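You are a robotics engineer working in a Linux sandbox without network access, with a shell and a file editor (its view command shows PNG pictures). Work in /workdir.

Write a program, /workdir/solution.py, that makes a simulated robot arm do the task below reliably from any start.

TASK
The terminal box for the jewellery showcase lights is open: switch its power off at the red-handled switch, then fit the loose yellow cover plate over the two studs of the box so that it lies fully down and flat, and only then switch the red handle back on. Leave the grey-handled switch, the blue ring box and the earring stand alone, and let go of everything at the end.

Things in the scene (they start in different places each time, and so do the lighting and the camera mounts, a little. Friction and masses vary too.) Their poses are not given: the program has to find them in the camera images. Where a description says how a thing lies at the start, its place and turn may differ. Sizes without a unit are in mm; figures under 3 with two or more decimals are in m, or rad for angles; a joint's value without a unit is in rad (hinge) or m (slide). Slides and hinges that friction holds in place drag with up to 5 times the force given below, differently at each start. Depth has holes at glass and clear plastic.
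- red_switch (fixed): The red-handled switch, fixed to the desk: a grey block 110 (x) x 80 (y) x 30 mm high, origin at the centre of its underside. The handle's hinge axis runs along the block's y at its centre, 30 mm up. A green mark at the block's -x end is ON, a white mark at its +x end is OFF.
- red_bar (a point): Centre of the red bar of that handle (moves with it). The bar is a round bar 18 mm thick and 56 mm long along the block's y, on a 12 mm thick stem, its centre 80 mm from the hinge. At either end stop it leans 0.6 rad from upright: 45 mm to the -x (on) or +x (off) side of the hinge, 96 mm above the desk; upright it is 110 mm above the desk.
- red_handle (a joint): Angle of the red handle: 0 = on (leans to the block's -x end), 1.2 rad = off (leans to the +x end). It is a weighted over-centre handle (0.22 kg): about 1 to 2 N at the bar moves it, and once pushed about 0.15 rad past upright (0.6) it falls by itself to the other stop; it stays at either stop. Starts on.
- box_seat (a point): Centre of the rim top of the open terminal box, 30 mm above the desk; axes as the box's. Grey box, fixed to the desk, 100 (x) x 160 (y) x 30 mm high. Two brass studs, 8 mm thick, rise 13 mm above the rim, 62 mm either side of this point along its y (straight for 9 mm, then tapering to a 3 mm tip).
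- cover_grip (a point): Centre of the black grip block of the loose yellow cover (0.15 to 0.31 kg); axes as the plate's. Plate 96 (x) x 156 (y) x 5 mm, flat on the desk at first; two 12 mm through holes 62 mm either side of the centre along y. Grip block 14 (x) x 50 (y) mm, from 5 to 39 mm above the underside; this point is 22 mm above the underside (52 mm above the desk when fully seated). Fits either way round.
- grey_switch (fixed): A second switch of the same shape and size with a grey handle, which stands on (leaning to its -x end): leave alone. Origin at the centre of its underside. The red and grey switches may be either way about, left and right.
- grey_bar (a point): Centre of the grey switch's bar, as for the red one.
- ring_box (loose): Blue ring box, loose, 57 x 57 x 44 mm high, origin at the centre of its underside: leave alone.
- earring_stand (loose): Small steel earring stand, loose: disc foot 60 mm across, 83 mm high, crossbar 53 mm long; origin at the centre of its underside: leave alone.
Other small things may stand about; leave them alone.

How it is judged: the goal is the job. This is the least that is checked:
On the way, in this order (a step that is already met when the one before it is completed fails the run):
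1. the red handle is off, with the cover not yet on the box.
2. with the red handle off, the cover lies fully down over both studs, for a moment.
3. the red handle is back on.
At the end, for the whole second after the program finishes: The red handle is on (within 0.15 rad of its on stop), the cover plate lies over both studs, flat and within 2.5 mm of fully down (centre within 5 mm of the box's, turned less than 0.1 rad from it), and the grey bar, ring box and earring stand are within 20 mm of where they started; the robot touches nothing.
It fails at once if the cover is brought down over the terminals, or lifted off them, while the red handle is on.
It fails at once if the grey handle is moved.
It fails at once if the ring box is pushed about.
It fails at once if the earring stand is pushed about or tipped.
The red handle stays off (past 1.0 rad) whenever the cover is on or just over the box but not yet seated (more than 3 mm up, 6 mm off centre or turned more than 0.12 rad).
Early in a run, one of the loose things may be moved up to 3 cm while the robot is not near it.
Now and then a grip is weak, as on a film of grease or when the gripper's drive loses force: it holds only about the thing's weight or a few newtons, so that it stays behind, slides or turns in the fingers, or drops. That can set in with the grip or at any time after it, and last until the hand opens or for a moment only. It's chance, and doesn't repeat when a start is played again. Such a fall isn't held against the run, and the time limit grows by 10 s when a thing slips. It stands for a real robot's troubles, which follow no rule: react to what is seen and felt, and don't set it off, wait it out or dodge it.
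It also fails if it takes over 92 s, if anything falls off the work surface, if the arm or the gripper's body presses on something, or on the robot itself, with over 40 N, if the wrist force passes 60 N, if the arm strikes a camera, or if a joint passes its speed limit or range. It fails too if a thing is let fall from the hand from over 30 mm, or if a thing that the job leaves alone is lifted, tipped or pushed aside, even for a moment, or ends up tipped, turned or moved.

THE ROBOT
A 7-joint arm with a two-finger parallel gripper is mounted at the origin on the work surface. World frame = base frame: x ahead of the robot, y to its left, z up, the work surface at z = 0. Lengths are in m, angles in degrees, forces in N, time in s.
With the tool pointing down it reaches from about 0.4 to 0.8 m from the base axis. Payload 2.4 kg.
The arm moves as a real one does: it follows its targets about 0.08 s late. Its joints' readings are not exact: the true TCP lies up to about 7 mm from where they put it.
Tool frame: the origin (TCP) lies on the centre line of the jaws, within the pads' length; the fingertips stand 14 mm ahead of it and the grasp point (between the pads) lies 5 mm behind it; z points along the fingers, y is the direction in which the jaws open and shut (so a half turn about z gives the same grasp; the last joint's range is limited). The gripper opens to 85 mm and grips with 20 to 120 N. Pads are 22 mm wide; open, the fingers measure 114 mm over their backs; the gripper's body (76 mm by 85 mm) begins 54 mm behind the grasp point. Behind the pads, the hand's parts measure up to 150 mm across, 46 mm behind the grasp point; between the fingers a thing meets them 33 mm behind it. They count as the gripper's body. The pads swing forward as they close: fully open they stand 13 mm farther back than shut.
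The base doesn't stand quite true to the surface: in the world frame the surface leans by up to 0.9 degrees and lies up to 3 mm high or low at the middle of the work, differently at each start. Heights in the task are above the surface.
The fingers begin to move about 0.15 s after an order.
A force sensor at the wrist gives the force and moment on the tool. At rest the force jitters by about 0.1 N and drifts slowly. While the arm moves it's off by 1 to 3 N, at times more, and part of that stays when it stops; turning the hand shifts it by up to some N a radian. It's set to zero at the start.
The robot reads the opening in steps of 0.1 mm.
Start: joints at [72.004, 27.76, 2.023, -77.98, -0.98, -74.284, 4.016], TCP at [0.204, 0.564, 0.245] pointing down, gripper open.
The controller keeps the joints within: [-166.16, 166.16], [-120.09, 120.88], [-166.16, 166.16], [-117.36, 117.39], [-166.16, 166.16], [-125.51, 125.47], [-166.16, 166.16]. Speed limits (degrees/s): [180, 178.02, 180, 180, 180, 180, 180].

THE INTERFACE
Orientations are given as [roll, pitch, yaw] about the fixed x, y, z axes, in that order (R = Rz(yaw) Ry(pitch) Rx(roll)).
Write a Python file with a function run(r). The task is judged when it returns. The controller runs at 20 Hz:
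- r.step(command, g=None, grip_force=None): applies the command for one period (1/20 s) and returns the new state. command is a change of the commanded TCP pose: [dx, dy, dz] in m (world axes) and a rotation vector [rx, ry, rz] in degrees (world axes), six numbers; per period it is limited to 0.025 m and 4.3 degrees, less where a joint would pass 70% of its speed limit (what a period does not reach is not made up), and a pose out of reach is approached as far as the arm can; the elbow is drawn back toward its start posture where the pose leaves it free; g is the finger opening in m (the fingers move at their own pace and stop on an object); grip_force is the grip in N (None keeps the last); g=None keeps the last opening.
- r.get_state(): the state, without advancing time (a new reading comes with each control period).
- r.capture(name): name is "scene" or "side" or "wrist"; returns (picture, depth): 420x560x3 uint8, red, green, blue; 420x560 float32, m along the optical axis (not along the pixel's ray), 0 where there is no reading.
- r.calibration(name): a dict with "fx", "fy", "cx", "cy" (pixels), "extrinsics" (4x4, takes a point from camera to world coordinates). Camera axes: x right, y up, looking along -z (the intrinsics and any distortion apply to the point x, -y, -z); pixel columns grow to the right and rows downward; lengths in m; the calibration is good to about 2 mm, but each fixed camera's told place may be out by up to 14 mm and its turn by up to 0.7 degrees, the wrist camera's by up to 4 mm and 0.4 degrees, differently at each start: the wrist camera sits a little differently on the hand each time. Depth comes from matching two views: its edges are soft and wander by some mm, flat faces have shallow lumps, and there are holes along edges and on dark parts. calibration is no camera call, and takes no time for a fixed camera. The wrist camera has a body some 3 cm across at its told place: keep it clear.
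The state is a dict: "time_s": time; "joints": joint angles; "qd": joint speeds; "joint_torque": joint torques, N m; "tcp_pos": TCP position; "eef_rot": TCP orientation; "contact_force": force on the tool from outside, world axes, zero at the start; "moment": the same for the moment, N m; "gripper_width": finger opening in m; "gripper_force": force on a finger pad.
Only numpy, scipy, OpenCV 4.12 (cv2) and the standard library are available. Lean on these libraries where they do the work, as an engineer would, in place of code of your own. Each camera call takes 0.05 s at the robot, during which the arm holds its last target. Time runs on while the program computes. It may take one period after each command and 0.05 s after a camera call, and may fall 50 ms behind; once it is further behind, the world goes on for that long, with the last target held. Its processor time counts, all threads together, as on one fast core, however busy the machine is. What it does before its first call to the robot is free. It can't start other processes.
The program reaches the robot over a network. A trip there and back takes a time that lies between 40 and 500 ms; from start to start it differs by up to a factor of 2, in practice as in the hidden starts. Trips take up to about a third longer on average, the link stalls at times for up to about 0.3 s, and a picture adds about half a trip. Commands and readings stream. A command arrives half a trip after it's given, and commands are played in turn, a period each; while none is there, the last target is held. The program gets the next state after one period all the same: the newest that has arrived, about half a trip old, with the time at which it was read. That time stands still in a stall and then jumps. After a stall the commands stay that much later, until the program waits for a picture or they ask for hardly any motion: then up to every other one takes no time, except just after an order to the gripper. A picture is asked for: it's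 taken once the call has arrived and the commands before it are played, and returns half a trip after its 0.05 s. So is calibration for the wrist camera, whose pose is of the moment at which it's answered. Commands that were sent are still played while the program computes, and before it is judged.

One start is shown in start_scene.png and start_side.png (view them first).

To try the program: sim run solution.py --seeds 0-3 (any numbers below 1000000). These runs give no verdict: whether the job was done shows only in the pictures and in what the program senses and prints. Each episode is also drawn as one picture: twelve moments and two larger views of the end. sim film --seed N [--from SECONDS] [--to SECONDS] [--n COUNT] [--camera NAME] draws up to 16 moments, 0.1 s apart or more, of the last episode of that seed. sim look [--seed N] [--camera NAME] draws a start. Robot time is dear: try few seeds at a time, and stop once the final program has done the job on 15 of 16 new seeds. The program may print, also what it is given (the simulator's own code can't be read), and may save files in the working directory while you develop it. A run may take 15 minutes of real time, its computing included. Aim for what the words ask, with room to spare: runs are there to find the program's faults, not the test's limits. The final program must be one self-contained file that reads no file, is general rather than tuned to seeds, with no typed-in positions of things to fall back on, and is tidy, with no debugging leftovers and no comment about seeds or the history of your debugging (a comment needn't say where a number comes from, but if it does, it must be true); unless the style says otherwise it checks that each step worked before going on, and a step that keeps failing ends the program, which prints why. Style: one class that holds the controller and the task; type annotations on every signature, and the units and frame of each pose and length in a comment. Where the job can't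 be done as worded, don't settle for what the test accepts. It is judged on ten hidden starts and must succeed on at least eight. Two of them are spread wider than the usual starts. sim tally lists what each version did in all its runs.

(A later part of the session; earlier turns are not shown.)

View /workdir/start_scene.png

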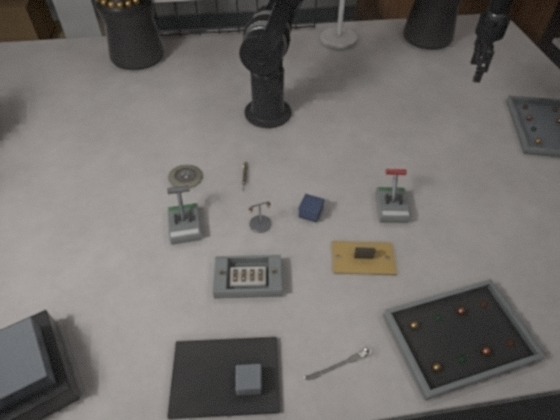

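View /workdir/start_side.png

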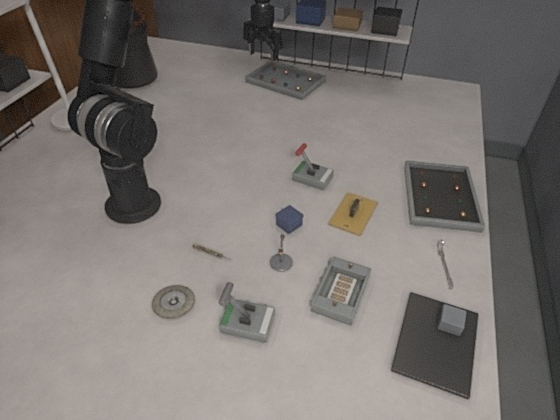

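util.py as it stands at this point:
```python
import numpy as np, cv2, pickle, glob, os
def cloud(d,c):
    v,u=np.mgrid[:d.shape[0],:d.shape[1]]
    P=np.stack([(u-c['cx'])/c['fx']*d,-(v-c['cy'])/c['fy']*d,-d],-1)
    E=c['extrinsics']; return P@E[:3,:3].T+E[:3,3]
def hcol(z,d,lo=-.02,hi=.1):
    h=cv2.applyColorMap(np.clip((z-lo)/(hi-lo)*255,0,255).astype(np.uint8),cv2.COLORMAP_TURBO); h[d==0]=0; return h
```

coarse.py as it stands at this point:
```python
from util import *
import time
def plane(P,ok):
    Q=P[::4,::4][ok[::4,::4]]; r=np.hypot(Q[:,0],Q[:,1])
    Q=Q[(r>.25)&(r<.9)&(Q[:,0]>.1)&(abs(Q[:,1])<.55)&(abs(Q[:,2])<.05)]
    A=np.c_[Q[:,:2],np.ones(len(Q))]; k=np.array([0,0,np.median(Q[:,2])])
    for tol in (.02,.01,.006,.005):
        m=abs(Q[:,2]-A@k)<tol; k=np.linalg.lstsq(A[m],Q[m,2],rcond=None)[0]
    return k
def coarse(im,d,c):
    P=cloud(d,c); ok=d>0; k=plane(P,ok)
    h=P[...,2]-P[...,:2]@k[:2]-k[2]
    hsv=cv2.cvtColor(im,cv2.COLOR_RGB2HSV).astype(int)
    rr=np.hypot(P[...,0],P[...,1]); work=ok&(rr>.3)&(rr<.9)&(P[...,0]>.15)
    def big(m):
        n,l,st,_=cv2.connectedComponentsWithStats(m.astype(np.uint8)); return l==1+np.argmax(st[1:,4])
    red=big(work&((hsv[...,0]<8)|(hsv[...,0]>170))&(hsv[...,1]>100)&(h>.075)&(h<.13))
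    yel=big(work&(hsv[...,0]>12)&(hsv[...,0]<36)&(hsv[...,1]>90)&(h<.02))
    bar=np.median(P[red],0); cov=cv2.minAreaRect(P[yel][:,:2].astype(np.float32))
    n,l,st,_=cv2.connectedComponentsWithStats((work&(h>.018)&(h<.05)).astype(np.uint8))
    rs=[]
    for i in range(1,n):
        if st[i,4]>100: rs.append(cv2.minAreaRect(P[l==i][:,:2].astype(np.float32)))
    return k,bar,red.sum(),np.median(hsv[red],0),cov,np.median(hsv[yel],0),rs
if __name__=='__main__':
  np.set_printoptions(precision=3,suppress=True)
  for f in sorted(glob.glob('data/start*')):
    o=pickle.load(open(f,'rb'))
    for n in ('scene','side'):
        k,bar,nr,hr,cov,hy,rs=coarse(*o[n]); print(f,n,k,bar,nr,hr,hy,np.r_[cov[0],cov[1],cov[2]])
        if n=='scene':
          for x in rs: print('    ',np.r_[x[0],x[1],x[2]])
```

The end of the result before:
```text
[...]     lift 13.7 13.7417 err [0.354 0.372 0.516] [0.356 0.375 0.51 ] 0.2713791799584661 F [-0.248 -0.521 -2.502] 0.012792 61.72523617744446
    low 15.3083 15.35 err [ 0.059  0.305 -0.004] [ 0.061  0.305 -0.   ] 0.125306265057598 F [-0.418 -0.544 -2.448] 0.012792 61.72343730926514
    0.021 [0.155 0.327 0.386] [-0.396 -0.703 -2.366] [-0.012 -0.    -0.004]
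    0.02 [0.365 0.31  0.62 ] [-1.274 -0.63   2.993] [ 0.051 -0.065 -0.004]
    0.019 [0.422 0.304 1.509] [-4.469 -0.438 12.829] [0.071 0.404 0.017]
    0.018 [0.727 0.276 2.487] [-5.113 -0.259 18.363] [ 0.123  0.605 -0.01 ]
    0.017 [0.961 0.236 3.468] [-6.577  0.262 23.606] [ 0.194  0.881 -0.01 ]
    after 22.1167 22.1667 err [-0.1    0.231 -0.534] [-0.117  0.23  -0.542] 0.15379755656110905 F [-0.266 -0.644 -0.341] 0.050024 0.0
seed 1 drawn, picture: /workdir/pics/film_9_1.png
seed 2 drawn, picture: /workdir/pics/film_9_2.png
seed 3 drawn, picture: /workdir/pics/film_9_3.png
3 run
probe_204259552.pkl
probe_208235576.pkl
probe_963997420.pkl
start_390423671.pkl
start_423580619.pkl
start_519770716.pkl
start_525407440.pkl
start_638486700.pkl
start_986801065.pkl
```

```bash
cd /workdir; python3 -c "
from util import *
fs=sorted(glob.glob('data/probe*'),key=os.path.getmtime)
for i,f in enumerate(fs):
  v,log=pickle.load(open(f,'rb'))
  t=[v[n][0][...,::-1] for n in ('sw','box_hi','box_mid','box_lo','cov_hi','cov_mid','pre','grip','lift')]
  cv2.imwrite(f'm{i}.png',np.vstack([np.hstack(t[j:j+3]) for j in (0,3,6)]))
  t=[hcol(cloud(*v[n][1:3])[...,2]-(.1 if n=='lift' else 0),v[n][1],-.01,.06) for n in ('sw','box_hi','box_mid','box_lo','cov_hi','cov_mid','pre','grip','lift')]
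  cv2.imwrite(f'd{i}.png',np.vstack([np.hstack(t[j:j+3]) for j in (0,3,6)]))
"
```

View /workdir/m0.png

View /workdir/d0.png

View /workdir/m1.png

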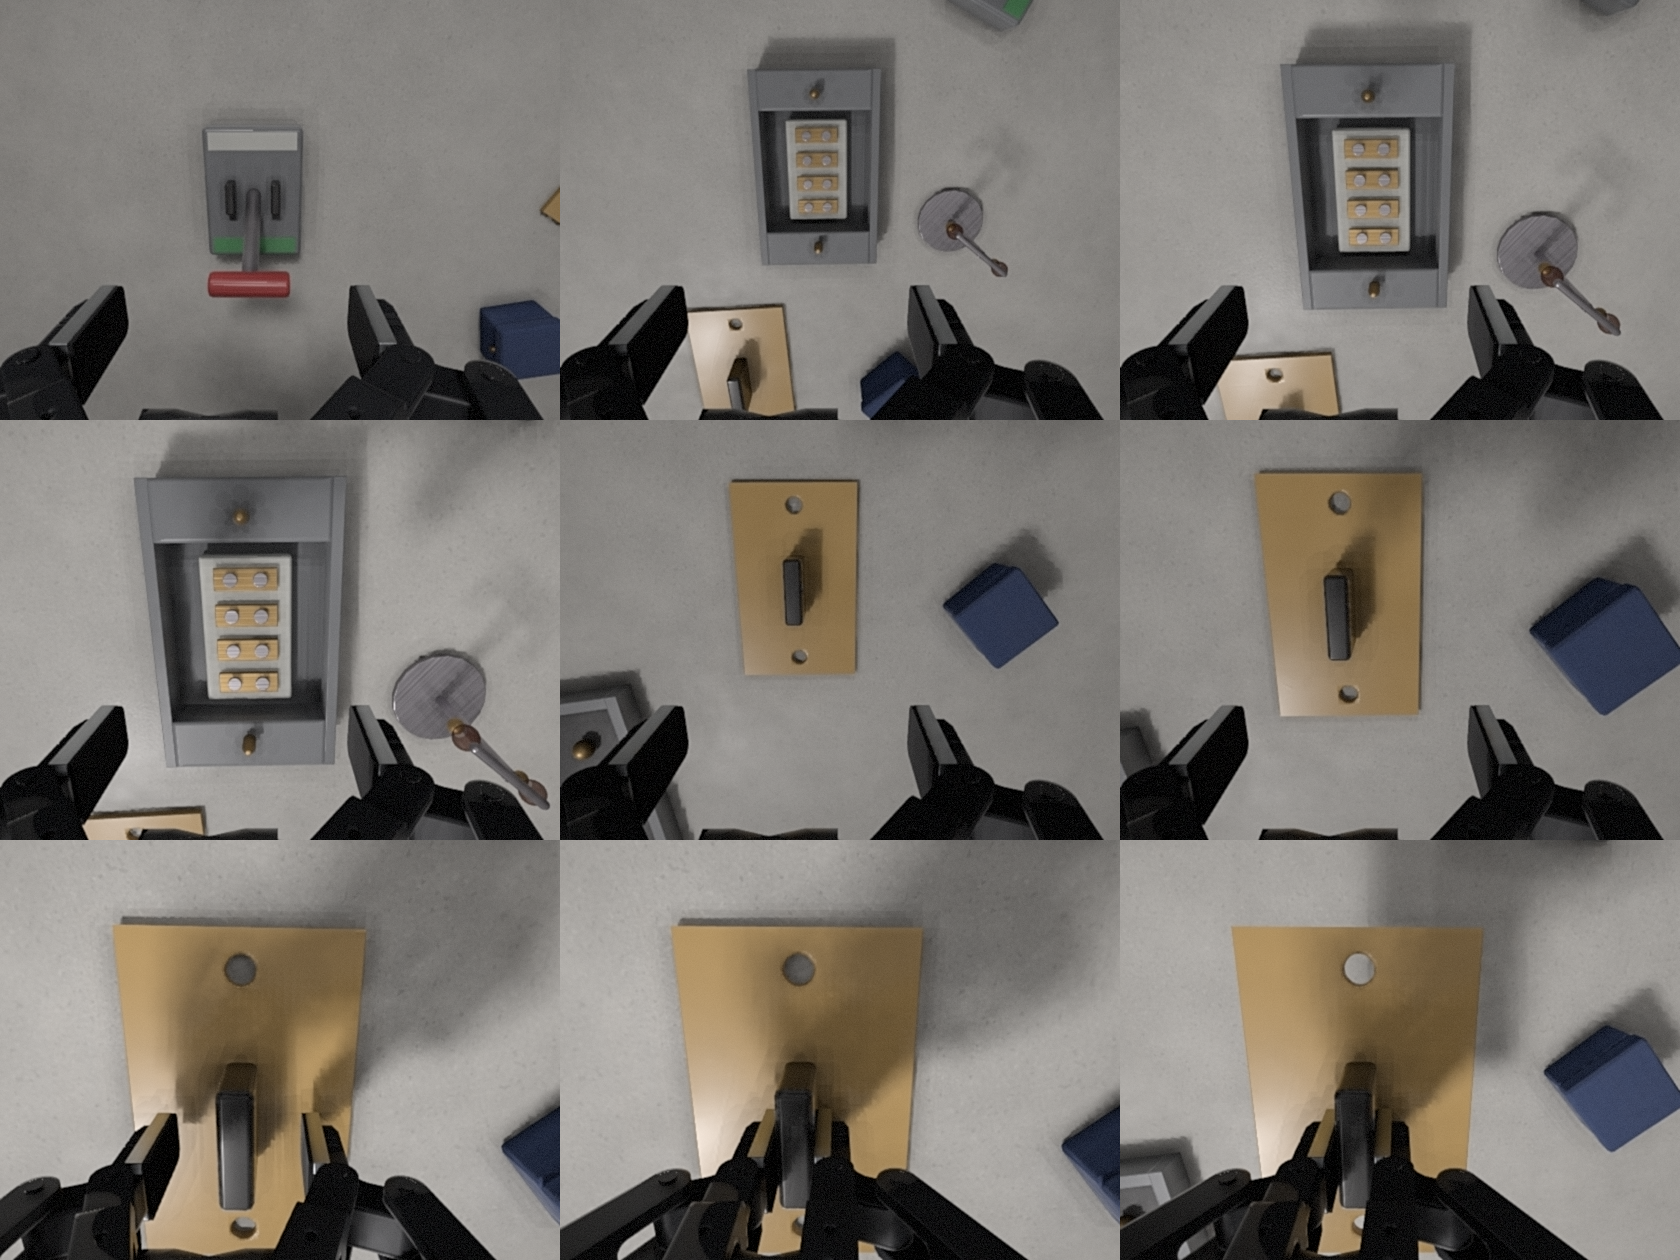

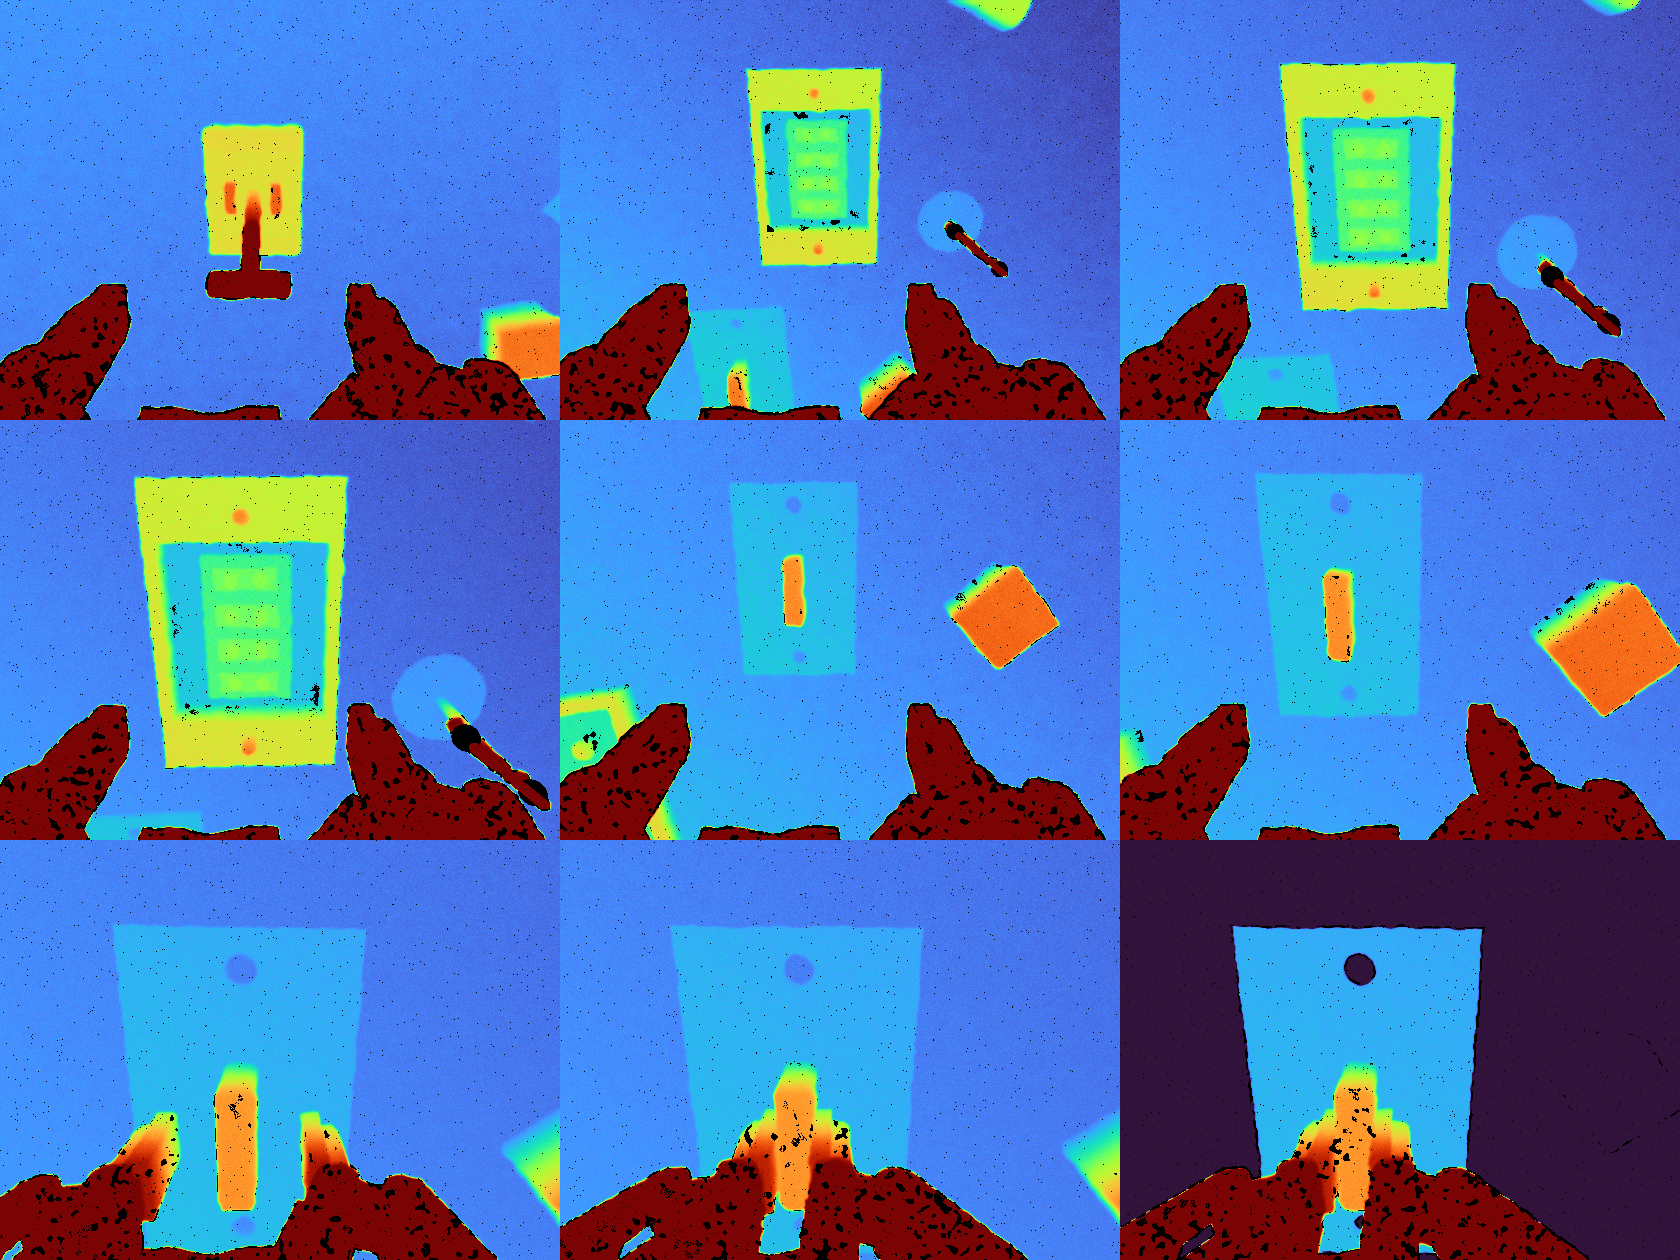

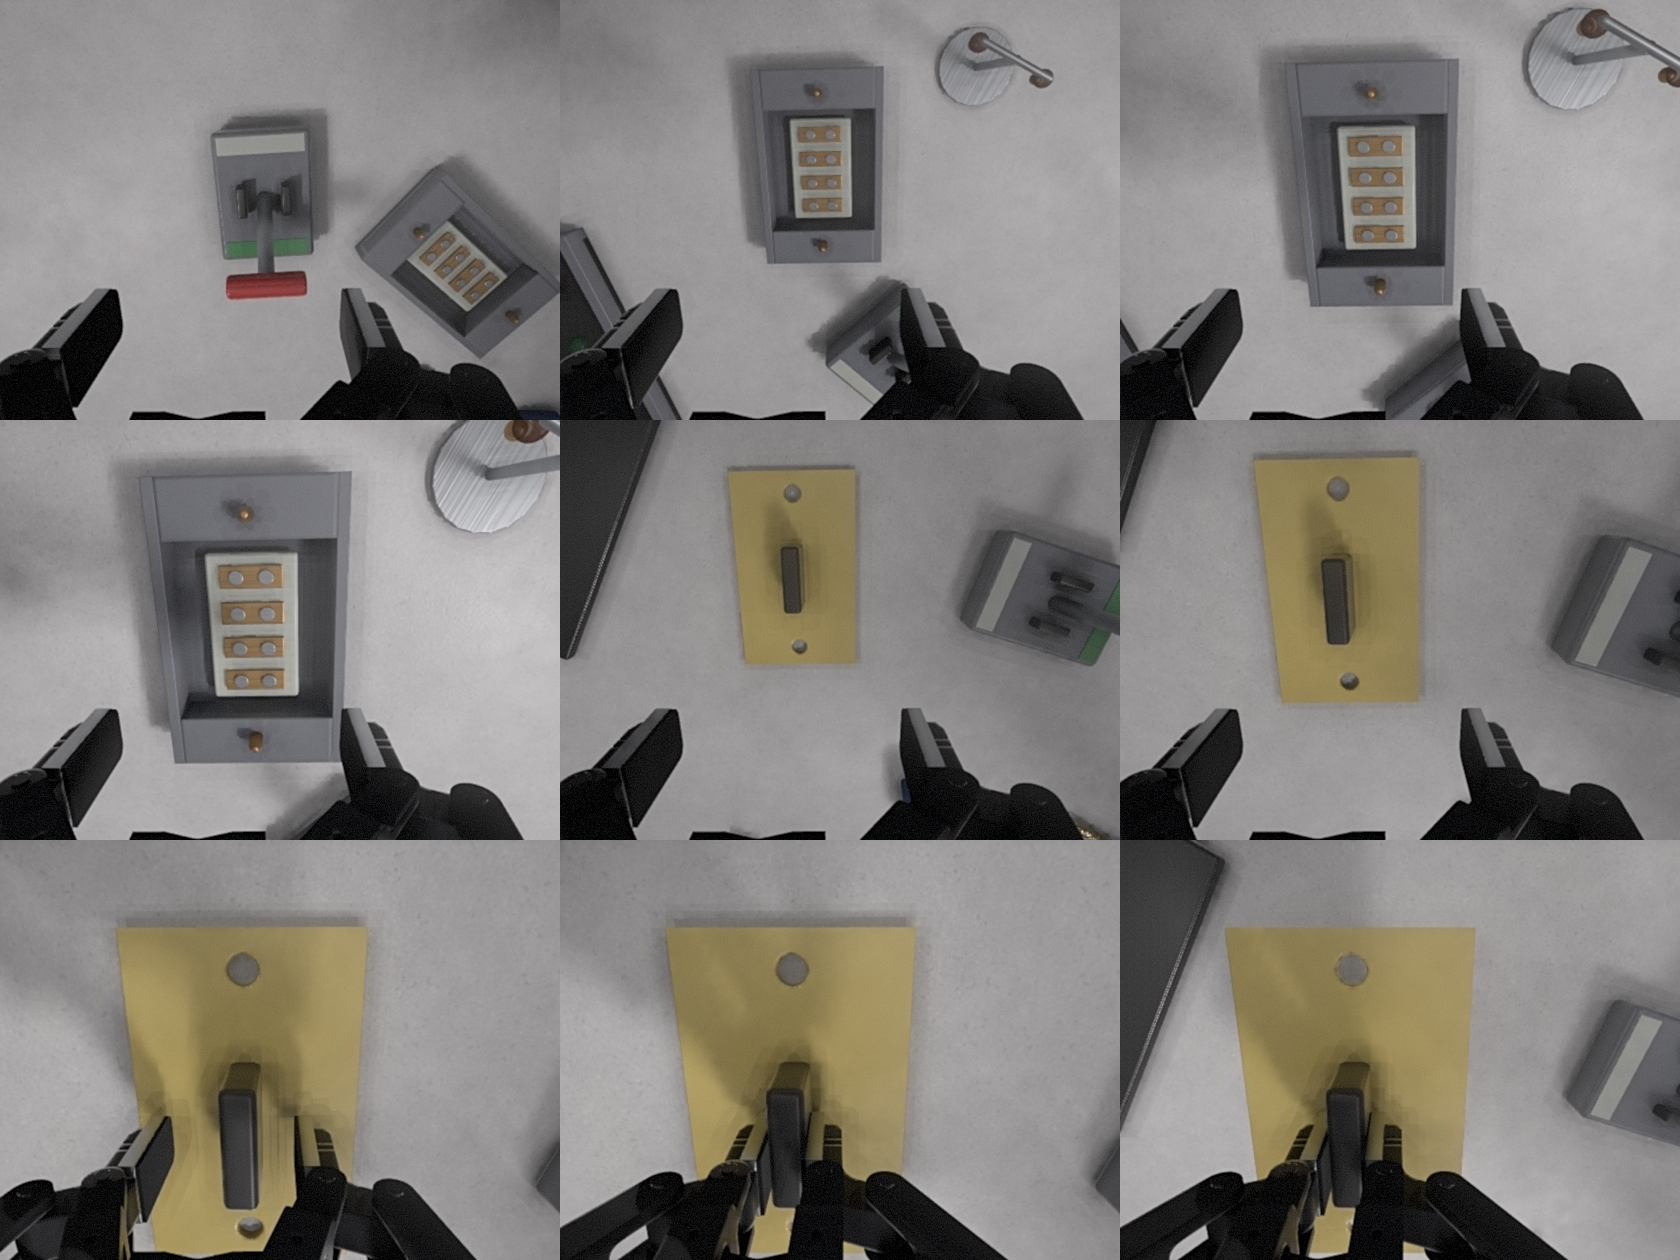

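```bash
cd /workdir; cat > solution.py <<'E'
"""Switch the red handle off, fit the yellow cover over the box's studs, switch it back on.

Lengths are in m, forces in N, times in s, angles in rad unless marked otherwise.
A pose is a 4x4 matrix; it is in the world (base) frame unless its comment says otherwise.
The pose of a flat part (switch block, box rim, cover plate) has its origin at the centre of
the top face, z out of that face and x along the long side.
"""
from __future__ import annotations

from typing import Any, Callable

import cv2
import numpy as np
from scipy import ndimage
from scipy.optimize import least_squares
from scipy.spatial.transform import Rotation

Array = np.ndarray
View = dict[str, Array]

# Parts, in their own frames (m).
SWITCH_SIZE = (0.110, 0.080)
BOX_SIZE = (0.160, 0.100)
COVER_SIZE = (0.156, 0.096)
BLOCK_HEIGHT = 0.030      # switch block and box rim, above the desk
PLATE_THICKNESS = 0.005
STUD_HEIGHT = 0.013       # above the rim
HANDLE_LENGTH = 0.080     # hinge to bar centre
HANDLE_LEAN = 0.6         # rad from upright at either stop
BAR_RADIUS = 0.009

# Hand, in the tool frame (m).
FINGERTIP = 0.014         # ahead of the TCP
PAD_HALF_WIDTH = 0.011
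OPEN_WIDE = 0.085
OPEN_NARROW = 0.045       # keeps the fingers within the plate's outline
HELD_WIDTH = (0.009, 0.019)  # opening with the grip block between the pads
GRIP_FORCE = 60.0         # N
GRIP_HEIGHT = 0.020       # TCP above the plate's top face
POINT_DOWN = np.diag([1.0, -1.0, -1.0, 1.0])  # tool pose in the frame of a face it points at

# Motion.
PERIOD = 0.05             # s
TURN_SPEED = 1.3          # rad/s, peak
WRIST_TURN = 2.6          # rad, largest tool yaw from the arm's own direction
REACH = (0.40, 0.78)      # m from the base axis
TRAVEL_HEIGHT = 0.16      # m, TCP above the desk: clears everything in the work area
CARRY_LOW = 0.070         # m, plate underside above the desk: clears studs and ring box
CARRY_HIGH = 0.135        # m, the same, clearing the earring stand and the handles too
BUMP_FORCE = 25.0         # N, ends any free move
MAX_LEAD = 0.004          # m that the target may run ahead of the TCP when feeling for contact


class CoverFitter:
    """Arm controller, perception and task sequence."""

    def __init__(self, robot: Any) -> None:
        self.robot = robot
        self.state = robot.get_state()
        self.target = self.tcp()  # commanded TCP pose, world frame
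        self.lenses = {name: robot.calibration(name) for name in ("scene", "side", "wrist")}
        # Wrist camera pose in the tool frame.
        self.mount = np.linalg.inv(self.target) @ self.lenses["wrist"]["extrinsics"]
        self.rng = np.random.default_rng(0)
        self.switch = np.eye(4)   # red switch, world frame, x toward its OFF end
        self.box = np.eye(4)      # box rim, world frame, x as the tool's x when fitting
        self.cover = np.eye(4)    # cover as last seen, world frame
        self.held = np.eye(4)     # cover in the tool frame while it is gripped
        self.obstacles = np.empty((0, 3))  # world x, y and height above the desk (m)

    # ------------------------------------------------------------------ geometry

    @staticmethod
    def pose(x: float = 0.0, y: float = 0.0, z: float = 0.0, yaw: float = 0.0) -> Array:
        """Pose with a shift (m) and a turn about z (rad), in the frame it is multiplied onto."""
        cos, sin = np.cos(yaw), np.sin(yaw)
        return np.array([[cos, -sin, 0, x], [sin, cos, 0, y], [0, 0, 1, z], [0, 0, 0, 1.0]])

    @staticmethod
    def yaw(pose: Array) -> float:
        """Heading of a pose's x axis in its parent frame (rad)."""
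        return float(np.arctan2(pose[1, 0], pose[0, 0]))

    @staticmethod
    def tilt(pose: Array) -> float:
        """Angle between a pose's z axis and its parent frame's (rad)."""
        return float(np.arccos(np.clip(pose[2, 2], -1.0, 1.0)))

    @staticmethod
    def wrap(angle: float, period: float = 2 * np.pi) -> float:
        """The angle (rad) brought within half a period of zero."""
        return (angle + period / 2) % period - period / 2

    @staticmethod
    def local(pose: Array, points: Array) -> Array:
        """World points (m) in the frame of a pose."""
        return (points - pose[:3, 3]) @ pose[:3, :3]

    @staticmethod
    def outside(points: Array, size: tuple[float, float]) -> Array:
        """How far (m) points in a part's frame lie outside its rectangle; negative inside."""
        return np.maximum(np.abs(points[..., 0]) - size[0] / 2, np.abs(points[..., 1]) - size[1] / 2)

    def wrist_turn(self, pose: Array) -> float:
        """Heading of a world pose, measured from the direction from the base to it (rad)."""
        return self.wrap(self.yaw(pose) - np.arctan2(pose[1, 3], pose[0, 3]))

    def facing(self, part: Array, heading: float) -> Array:
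        """A part's world pose or its half turn: nearer the heading (rad), if the wrist allows."""
        return min((part, part @ self.pose(yaw=np.pi)), key=lambda option: (
            abs(self.wrist_turn(option)) > WRIST_TURN, abs(self.wrap(self.yaw(option) - heading))))

    def above(self, part: Array, ahead: float, height: float) -> Array:
        """Upright TCP pose (world) `ahead` m along a part's x and `height` m above its origin."""
        return self.pose(*part[:3, 3], self.yaw(part)) @ self.pose(ahead, 0, height) @ POINT_DOWN

    # ------------------------------------------------------------------ motion

    def tcp(self) -> Array:
        """TCP pose as last read, world frame."""
        pose = self.pose(*self.state["tcp_pos"])
        pose[:3, :3] = Rotation.from_euler("xyz", self.state["eef_rot"], degrees=True).as_matrix()
        return pose

    def command(self, goal: Array, opening: float | None = None) -> None:
        """One control period toward a TCP pose (world), with an optional finger opening (m)."""
        turn = Rotation.from_matrix(goal[:3, :3] @ self.target[:3, :3].T).as_rotvec(degrees=True)
        change = np.r_[goal[:3, 3] - self.target[:3, 3], turn]
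        self.state = self.robot.step(change, opening, GRIP_FORCE)
        self.target = goal.copy()

    def hold(self, seconds: float) -> None:
        for _ in range(round(seconds / PERIOD)):
            self.command(self.target)

    def at_rest(self) -> bool:
        """Whether the last reading shows the arm standing still at its target."""
        error = np.linalg.norm(self.state["tcp_pos"] - self.target[:3, 3])
        return bool(error < 0.004 and np.abs(self.state["qd"]).max() < 1.5)

    def settle(self) -> None:
        """Wait for the arm to arrive; make up any part of the way that the controller dropped."""
        for _ in range(3):
            for _ in range(30):
                self.hold(PERIOD)
                if self.at_rest():
                    return
            goal, self.target = self.target, self.tcp()
            self.move(goal, 0.1)
        raise RuntimeError(f"the arm cannot reach {np.round(self.target[:3, 3], 3)}")

    def follow(self, path: Callable[[float], Array], speed: float,
               keep_going: Callable[[], bool] = lambda: True) -> bool:
        """Run smoothly along TCP poses path(0..1) (world) at a peak speed (m/s).

        Returns False if keep_going ended the move early.
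        """
        samples = np.array([path(u) for u in np.linspace(0, 1, 11)])
        shifts = np.linalg.norm(np.diff(samples[:, :3, 3], axis=0), axis=1)
        turns = Rotation.from_matrix(samples[1:, :3, :3] @ samples[:-1, :3, :3].swapaxes(1, 2))
        pace = 10 * max(shifts.max() / speed, turns.magnitude().max() / TURN_SPEED)
        duration = max(pace * np.pi / 2, 2.2 * np.sqrt(shifts.sum()), 0.2)
        start_force = self.state["contact_force"].copy()
        for phase in np.linspace(0, np.pi, int(duration / PERIOD) + 2)[1:]:
            self.command(path((1 - np.cos(phase)) / 2))
            force = self.state["contact_force"]
            if np.linalg.norm(force) > np.linalg.norm(start_force) + BUMP_FORCE:
                self.command(self.tcp())
                raise RuntimeError("the hand bumped into something")
            if not keep_going():
                return False
        return True

    def route(self, goal: Array, bulge: float = 0.0) -> Callable[[float], Array]:
        """Path from the target to a TCP pose (world) round the base, swung out by `bulge` m."""
        ends = []
        for end in (self.target, goal):
            x, y, z = end[:3, 3]
            lean = Rotation.from_matrix((self.pose(yaw=-self.yaw(end)) @ end @ POINT_DOWN)[:3, :3])
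            ends.append(np.r_[np.hypot(x, y), np.arctan2(y, x), z, self.wrist_turn(end),
                              lean.as_rotvec()])

        def path(u: float) -> Array:
            radius, bearing, z, turn, *lean = (1 - u) * ends[0] + u * ends[1]
            radius += bulge * np.sin(np.pi * u)
            pose = self.pose(radius * np.cos(bearing), radius * np.sin(bearing), z, bearing + turn)
            pose[:3, :3] = pose[:3, :3] @ Rotation.from_rotvec(lean).as_matrix()
            return pose @ POINT_DOWN

        return path

    def move(self, goal: Array, speed: float = 0.4) -> None:
        """Move to a TCP pose (world) at a peak speed (m/s)."""
        self.follow(self.route(goal), speed)

    def rise(self, z: float) -> None:
        """Move straight up, if need be, until the TCP is at world height z (m)."""
        if self.target[2, 3] < z - 0.002:
            self.move(self.pose(z=z - self.target[2, 3]) @ self.target, 0.3)

    def desk_z(self) -> float:
        """World height of the desk at the box (m)."""
        return float(self.box[2, 3]) - BLOCK_HEIGHT

    def travel(self, goal: Array) -> None:
        """Take the empty hand to a TCP pose (world), over the top of everything."""
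        if np.linalg.norm(goal[:2, 3] - self.target[:2, 3]) < 0.04 and \
                min(goal[2, 3], self.target[2, 3]) > self.desk_z() + 0.12:
            self.move(goal)
            return
        safe_z = self.desk_z() + TRAVEL_HEIGHT
        self.rise(safe_z)
        self.move(self.pose(z=max(safe_z - goal[2, 3], 0.0)) @ goal, 0.5)
        if goal[2, 3] < safe_z:
            self.move(goal)

    def set_fingers(self, opening: float) -> None:
        """Order a finger opening (m) and wait until the fingers have reached it or gripped."""
        self.command(self.target, opening)
        widths = []
        for _ in range(50):
            self.hold(PERIOD)
            widths.append(self.state["gripper_width"])
            gripped = opening == 0 and widths[-1] < HELD_WIDTH[1] and \
                len(widths) > 4 and np.ptp(widths[-5:]) < 0.0003
            if gripped or abs(widths[-1] - opening) < 0.003:
                return
        if opening > 0:
            raise RuntimeError("the fingers do not open")

    def feel_down(self, distance: float, speed: float, stop_force: float) -> None:
        """Lower by up to `distance` m at `speed` m/s, until pushed back by `stop_force` N.

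        The target never leads the last reading by much, which bounds the force whatever
        the link's delay is.
        """
        free_force = self.state["contact_force"][2]
        sag = self.target[2, 3] - self.state["tcp_pos"][2]
        floor = self.target[2, 3] - distance
        for _ in range(160):
            if self.state["contact_force"][2] - free_force > stop_force:
                break
            read_z = self.state["tcp_pos"][2] + sag
            if read_z < floor + 0.0008:
                break
            z = max(self.target[2, 3] - speed * PERIOD, read_z - MAX_LEAD, floor)
            self.command(self.pose(z=z - self.target[2, 3]) @ self.target)
        self.command(self.pose(z=self.state["tcp_pos"][2] + sag - self.target[2, 3]) @ self.target)

    # ------------------------------------------------------------------ perception

    def fit_plane(self, points: Array, tolerance: float) -> tuple[Array, Array]:
        """Centre and upward normal of the plane that most points (world, m) lie on."""
        points = points[::len(points) // 3000 + 1].astype(float)
        a, b, c = points[self.rng.integers(len(points), size=(3, 60))]
        normals = np.cross(b - a, c - a)
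        lengths = np.linalg.norm(normals, axis=1)
        normals /= lengths[:, None] + 1e-12
        near = np.abs(points @ normals.T - (a * normals).sum(axis=1)) < tolerance
        inliers = near[:, np.argmax(near.sum(axis=0) * (lengths > 1e-8))]
        for _ in range(3):
            centre = points[inliers].mean(axis=0)
            normal = np.linalg.eigh(np.cov(points[inliers].T))[1][:, 0]
            inliers = np.abs((points - centre) @ normal) < tolerance
        return centre, normal * np.sign(normal[2])

    def make_view(self, name: str, picture: Array, depth: Array, camera: Array) -> View:
        """Per pixel: colour, world point (m), ray, and height above the desk (m).

        `camera` is the camera's pose in the world frame.
        """
        lens = self.lenses[name]
        valid = depth > 0
        nearest = ndimage.distance_transform_edt(~valid, return_distances=False, return_indices=True)
        depth = cv2.medianBlur(depth[tuple(nearest)], 3)
        rows, columns = np.indices(depth.shape)
        rays = np.dstack([(columns - lens["cx"]) / lens["fx"], (lens["cy"] - rows) / lens["fy"],
                          -np.ones(depth.shape)]) @ camera[:3, :3].T
        points = camera[:3, 3] + rays * depth[..., None]
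        radius = np.hypot(points[..., 0], points[..., 1])
        work = (radius > 0.25) & (radius < 0.92) & (points[..., 0] > 0.1)
        low = work & valid & (np.abs(points[..., 2]) < 0.05)
        if low.sum() < 1000:
            raise RuntimeError(f"the {name} camera does not see the desk")
        centre, normal = self.fit_plane(points[low], 0.0015 if name == "wrist" else 0.005)
        return {"hsv": cv2.cvtColor(picture, cv2.COLOR_RGB2HSV), "points": points, "rays": rays,
                "eye": camera[:3, 3], "height": (points - centre) @ normal, "work": work,
                "valid": valid}

    def look(self, name: str = "wrist") -> View:
        """Take a picture; for the wrist camera, one during which the arm stood still."""
        if name != "wrist":
            return self.make_view(name, *self.robot.capture(name), self.lenses[name]["extrinsics"])
        self.hold(0.3)
        for _ in range(3):
            picture, depth = self.robot.capture(name)
            self.state = self.robot.get_state()
            if self.at_rest():
                break
            self.settle()
        return self.make_view(name, picture, depth, self.tcp() @ self.mount)

    @staticmethod
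    def main_blob(mask: Array, weight: Array | None = None) -> Array:
        """The connected part of a mask that has the most pixels (of `weight`, if given)."""
        count, labels = cv2.connectedComponents(mask.astype(np.uint8))
        votes = np.bincount(labels[mask if weight is None else mask & weight], minlength=count)
        return mask & (labels == np.argmax(votes))

    def red_bar(self, view: View) -> Array:
        """World points (m) on the red bar; none if it is not in view."""
        hue, saturation, _ = cv2.split(view["hsv"])
        red = ((hue < 7) | (hue > 172)) & (saturation > 80)
        raised = (view["height"] > 0.078) & (view["height"] < 0.13)
        return view["points"][self.main_blob(red & raised & view["work"])]

    @staticmethod
    def yellow(view: View) -> Array:
        """Mask of the pixels with the cover's colour."""
        hue, saturation, value = cv2.split(view["hsv"])
        mask = (hue > 11) & (hue < 37) & (saturation > 60) & (value > 45) & view["work"]
        return cv2.morphologyEx(mask.astype(np.uint8), cv2.MORPH_OPEN, np.ones((3, 3))) > 0

    def bounding_pose(self, points: Array) -> tuple[Array, tuple[float, float]]:
        """Level pose and size (m) of the smallest rectangle round points, in the points' frame."""
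        (x, y), (a, b), angle = cv2.minAreaRect(points[:, :2].astype(np.float32))
        yaw = np.radians(angle if a >= b else angle + 90)
        return self.pose(x, y, np.median(points[:, 2]), yaw), (max(a, b), min(a, b))

    def spot_cover(self, view: View) -> Array | None:
        """Rough world pose of the largest yellow patch, if it is large enough for the cover."""
        points = view["points"][self.main_blob(self.yellow(view) & (view["height"] < 0.09))]
        if len(points) < 200:
            return None
        pose, size = self.bounding_pose(points)
        return pose if size[1] > 0.05 else None

    def spot_block(self, view: View, size: tuple[float, float], rim: float,
                   near: Array | None = None) -> Array | None:
        """Rough world pose of a block that stands free on the desk, by matching the height map.

        The block has the given size and is full height for `rim` m inward of its outline.
        If given, `near` is a world point (m) that lies over it.
        """
        cell, corner, shape = 0.005, np.array([0.0, -1.0]), (200, 400)  # world grid (m)
        use = view["work"] & view["valid"]
        cells = tuple(((view["points"][use][:, :2] - corner) / cell).astype(int).T)
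        heights = np.full(shape, -1.0)
        np.maximum.at(heights, cells, view["height"][use])
        top = np.abs(heights - BLOCK_HEIGHT) < 0.012
        evidence = top.astype(np.float32) - (np.abs(heights) < 0.012)
        centres = corner + (np.dstack(np.indices(shape)) + 0.5) * cell
        allowed = True if near is None else np.linalg.norm(centres - near[:2], axis=2) < 0.07
        offsets = (np.dstack(np.indices((49, 49))) - 24) * cell
        best_score, best = 0.45, None
        for yaw in np.radians(np.arange(0, 180, 6)):
            out = self.outside(offsets @ self.pose(yaw=yaw)[:2, :2], size)
            inner, ring = (out < 0) & (out > -rim), (out > 0.008) & (out < 0.022)
            kernel = (inner / inner.sum() - ring / ring.sum()) / 2
            scores = cv2.filter2D(evidence, -1, kernel, borderType=cv2.BORDER_CONSTANT) * allowed
            peak = np.unravel_index(np.argmax(scores), shape)
            if scores[peak] > best_score:
                best_score, best = scores[peak], self.pose(*centres[peak], BLOCK_HEIGHT, yaw)
        return best

    def fit_face(self, view: View, seed: Array, size: tuple[float, float],
                 expected: Array | None = None) -> Array | None:
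        """World pose of the rectangular top face on which most seed pixels lie, or None.

        The plane comes from the depth, the place and turn from the edges at which the depth
        falls away. With an `expected` pose (world), one end of the face may be hidden.
        """
        if seed.sum() < 500:
            return None
        centre, normal = self.fit_plane(view["points"][seed], 0.001)
        if normal[2] < 0.5:
            return None
        level = (view["points"] - centre) @ normal
        flat = (np.abs(level) < 0.002) & (view["height"] > 0.0025)
        flat = cv2.morphologyEx(flat.astype(np.uint8), cv2.MORPH_OPEN, np.ones((3, 3))) > 0
        face = self.main_blob(flat, seed)
        if face.sum() < 500:
            return None
        contours, _ = cv2.findContours(face.astype(np.uint8), cv2.RETR_EXTERNAL, cv2.CHAIN_APPROX_NONE)
        columns, rows = max(contours, key=len)[:, 0].T
        free = (ndimage.minimum_filter(level, 7) < -0.003) & (ndimage.maximum_filter(level, 7) < 0.004)
        rays = view["rays"][rows, columns]
        outline = view["eye"] + rays * (((centre - view["eye"]) @ normal) / (rays @ normal))[:, None]

        plane = self.pose(*centre)
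        plane[:3, :3] = Rotation.align_vectors(normal, [0, 0, 1])[0].as_matrix()
        outline = self.local(plane, outline)
        edge = outline[free[rows, columns]]
        if len(edge) < 100:
            return None
        start = self.bounding_pose(outline)[0] if expected is None else np.linalg.inv(plane) @ expected

        def misfit(fit: Array) -> Array:  # fit: x, y (m) and yaw in the plane, edge bias (m)
            gaps = self.outside(self.local(self.pose(*fit[:2], 0, fit[2]), edge), size) - fit[3]
            return np.r_[gaps, 2 * fit[3]]

        fit = np.array([*start[:2, 3], self.yaw(start), 0.0])
        for scale in (0.005, 0.0007):
            fit = least_squares(misfit, fit, loss="cauchy", f_scale=scale,
                                x_scale=[0.001, 0.001, 0.01, 0.001], max_nfev=25).x
        found = self.pose(*fit[:2], 0, fit[2])
        x, y, _ = self.local(found, edge[np.abs(misfit(fit)[:-1]) < 0.0015]).T
        ends = [(sign * x > size[0] / 2 - 0.003).sum() > 25 for sign in (1, -1)]
        sides = [(sign * y > size[1] / 2 - 0.003).sum() > 25 for sign in (1, -1)]
        enough = all(sides) and any(ends) if expected is not None else sum(ends + sides) >= 3
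        return plane @ found if enough and abs(fit[3]) < 0.0025 and len(x) > 0.5 * len(edge) else None

    def fit_block(self, view: View, guess: Array, size: tuple[float, float]) -> Array | None:
        """World pose of the top of a switch block or of the box near a guessed pose (world)."""
        near = self.outside(self.local(guess, view["points"]), size) < 0.005
        found = self.fit_face(view, near & (np.abs(view["height"] - BLOCK_HEIGHT) < 0.004), size)
        if found is None or abs(self.wrap(self.yaw(found) - self.yaw(guess))) < np.pi / 2:
            return found
        return found @ self.pose(yaw=np.pi)

    def fit_cover(self, view: View, expected: Array | None = None) -> Array | None:
        """World pose of the cover, near the `expected` pose (world) if given."""
        return self.fit_face(view, self.main_blob(self.yellow(view)), COVER_SIZE, expected)

    def note_obstacles(self, view: View, shift: Array | None = None) -> None:
        """Add what stands on the desk in a view, less box and cover, moved by `shift` (world, m)."""
        raised = (view["height"] > 0.02) & (view["height"] < 0.115) & view["work"]
        points = view["points"][raised] + (0 if shift is None else shift)
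        keep = np.linalg.norm(points - view["eye"], axis=1) > 0.1
        keep &= self.local(self.tcp(), points)[:, 2] > FINGERTIP + 0.005
        for part, size in ((self.box, BOX_SIZE), (self.cover, COVER_SIZE)):
            keep &= self.outside(self.local(part, points), size) > 0.012
        found = np.c_[points[keep, :2], view["height"][raised][keep]]
        self.obstacles = np.unique(np.round(np.r_[self.obstacles, found] / 0.01), axis=0) * 0.01

    # ------------------------------------------------------------------ task steps
E
cat > t1.py <<'E'
from util import *
from solution import *
import time
np.set_printoptions(precision=2,suppress=True)
class R:
    def __init__(s,st,cs): s.st=st; s.cs=cs
    def get_state(s): return s.st
    def calibration(s,n): return s.cs[n]
def sh(p): return None if p is None else np.r_[p[:3,3]*1e3,np.degrees([CoverFitter.wrap(CoverFitter.yaw(p),np.pi),p[0,2],p[1,2]])]
for f in sorted(glob.glob('data/start*')):
    o=pickle.load(open(f,'rb')); C=CoverFitter(R(o['s'],{n:o[n][2] for n in ('scene','side','wrist')}))
    for n in ('scene','side'):
        t=time.process_time(); v=C.make_view(n,*o[n][:2],o[n][2]['extrinsics']); t1=time.process_time()
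        bar=np.median(C.red_bar(v),0)
        print(n,len(C.red_bar(v)),bar,sh(C.spot_block(v,SWITCH_SIZE,.04,bar)),sh(C.spot_block(v,BOX_SIZE,.012)),sh(C.spot_cover(v)),round(t1-t,2),round(time.process_time()-t1,2))
for f in sorted(glob.glob('data/probe*'),key=os.path.getmtime):
    V,log=pickle.load(open(f,'rb')); C.lenses['scene']=V['scene'][2]
    v=C.make_view('scene',*V['scene'][:2],V['scene'][2]['extrinsics']); bar=np.median(C.red_bar(v),0)
    sw,bx=C.spot_block(v,SWITCH_SIZE,.04,bar),C.spot_block(v,BOX_SIZE,.012)
    for n,(im,d,c,st) in V.items():
        if n=='scene': continue
        v=C.make_view('wrist',im,d,c['extrinsics']); C.state=st; t=time.process_time()
        if n=='sw': p=C.fit_block(v,sw,SWITCH_SIZE); print(np.median(C.local(p,C.red_bar(v)),0)*1e3)
        elif n[:3]=='box': p=C.fit_block(v,bx,BOX_SIZE)
        elif n[:3]=='cov' or n=='after': p=C.fit_cover(v)
        else: p=C.fit_cover(v,C.tcp()@POINT_DOWN@C.pose(z=-.02))
        print(n,sh(p),sh(POINT_DOWN@np.linalg.inv(C.tcp())@p) if p is not None else '',round(time.process_time()-t,3))
E
python3 t1.py
```

```text
scene 95 [0.43 0.37 0.09] [467.5 387.5  30.   36.    0.    0. ] [ 537.5 -137.5   30.    84.     0.     0. ] [611.6   85.81  -0.67 -89.24   0.     0.  ] 0.06 0.36
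side 40 [0.44 0.37 0.08] [482.5 387.5  30.   30.    0.    0. ] [ 547.5 -132.5   30.   -90.     0.     0. ] [618.64  90.32  -5.19 -89.93   0.     0.  ] 0.04 0.34
scene 96 [ 0.37 -0.29  0.08] [ 412.5 -302.5   30.   -12.     0.     0. ] [567.5 177.5  30.  -90.    0.    0. ] [ 624.43 -197.34   -6.32  -18.4     0.      0.  ] 0.03 0.36
side 160 [ 0.4  -0.3   0.09] [ 437.5 -302.5   30.   -12.     0.     0. ] [592.5 167.5  30.  -90.    0.    0. ] [ 643.35 -200.11    2.13  -19.08    0.      0.  ] 0.03 0.38
scene 86 [ 0.45 -0.23  0.1 ] [ 487.5 -212.5   30.    24.     0.     0. ] [652.5 217.5  30.   78.    0.    0. ] [ 658.63 -221.85    6.5    79.6     0.      0.  ] 0.04 0.4
side 141 [ 0.45 -0.22  0.1 ] [ 487.5 -202.5   30.    30.     0.     0. ] [662.5 227.5  30.   78.    0.    0. ] [ 658.89 -209.21    5.03   77.89    0.      0.  ] 0.03 0.34
scene 73 [0.37 0.39 0.11] [412.5 377.5  30.  -18.    0.    0. ] [ 672.5 -197.5   30.   -90.     0.     0. ] [579.58 218.99  10.27  83.76   0.     0.  ] 0.03 0.35
side 38 [0.37 0.4  0.11] [412.5 382.5  30.  -18.    0.    0. ] [ 672.5 -187.5   30.   -90.     0.     0. ] [576.37 230.03  14.19  83.82   0.     0.  ] 0.03 0.35
scene 55 [0.48 0.29 0.09] [507.5 327.5  30.   42.    0.    0. ] [552.5 142.5  30.   84.    0.    0. ] [ 629.42 -218.79   -6.12  -65.42    0.      0.  ] 0.03 0.34
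side 51 [0.48 0.29 0.09] [512.5 317.5  30.   36.    0.    0. ] [552.5 137.5  30.   84.    0.    0. ] [ 627.12 -224.52   -2.74  -66.      0.      0.  ] 0.03 0.35
scene 73 [ 0.48 -0.28  0.11] [ 512.5 -307.5   30.   -30.     0.     0. ] [592.5 272.5  30.  -90.    0.    0. ] [670.77 -13.71  14.92 -34.56   0.     0.  ] 0.03 0.35
side 154 [ 0.48 -0.29  0.1 ] [ 517.5 -307.5   30.   -36.     0.     0. ] [597.5 262.5  30.  -90.    0.    0. ] [674.5  -12.85   2.35 -35.61   0.     0.  ] 0.05 0.38
Traceback (most recent call last):
  File "/workdir/t1.py", line 23, in <module>
    if n=='sw': p=C.fit_block(v,sw,SWITCH_SIZE); print(np.median(C.local(p,C.red_bar(v)),0)*1e3)
                                                                 ~~~~~~~^^^^^^^^^^^^^^^^
  File "/workdir/solution.py", line 97, in local
    return (points - pose[:3, 3]) @ pose[:3, :3]
                     ~~~~^^^^^^^
TypeError: 'NoneType' object is not subscriptable
```

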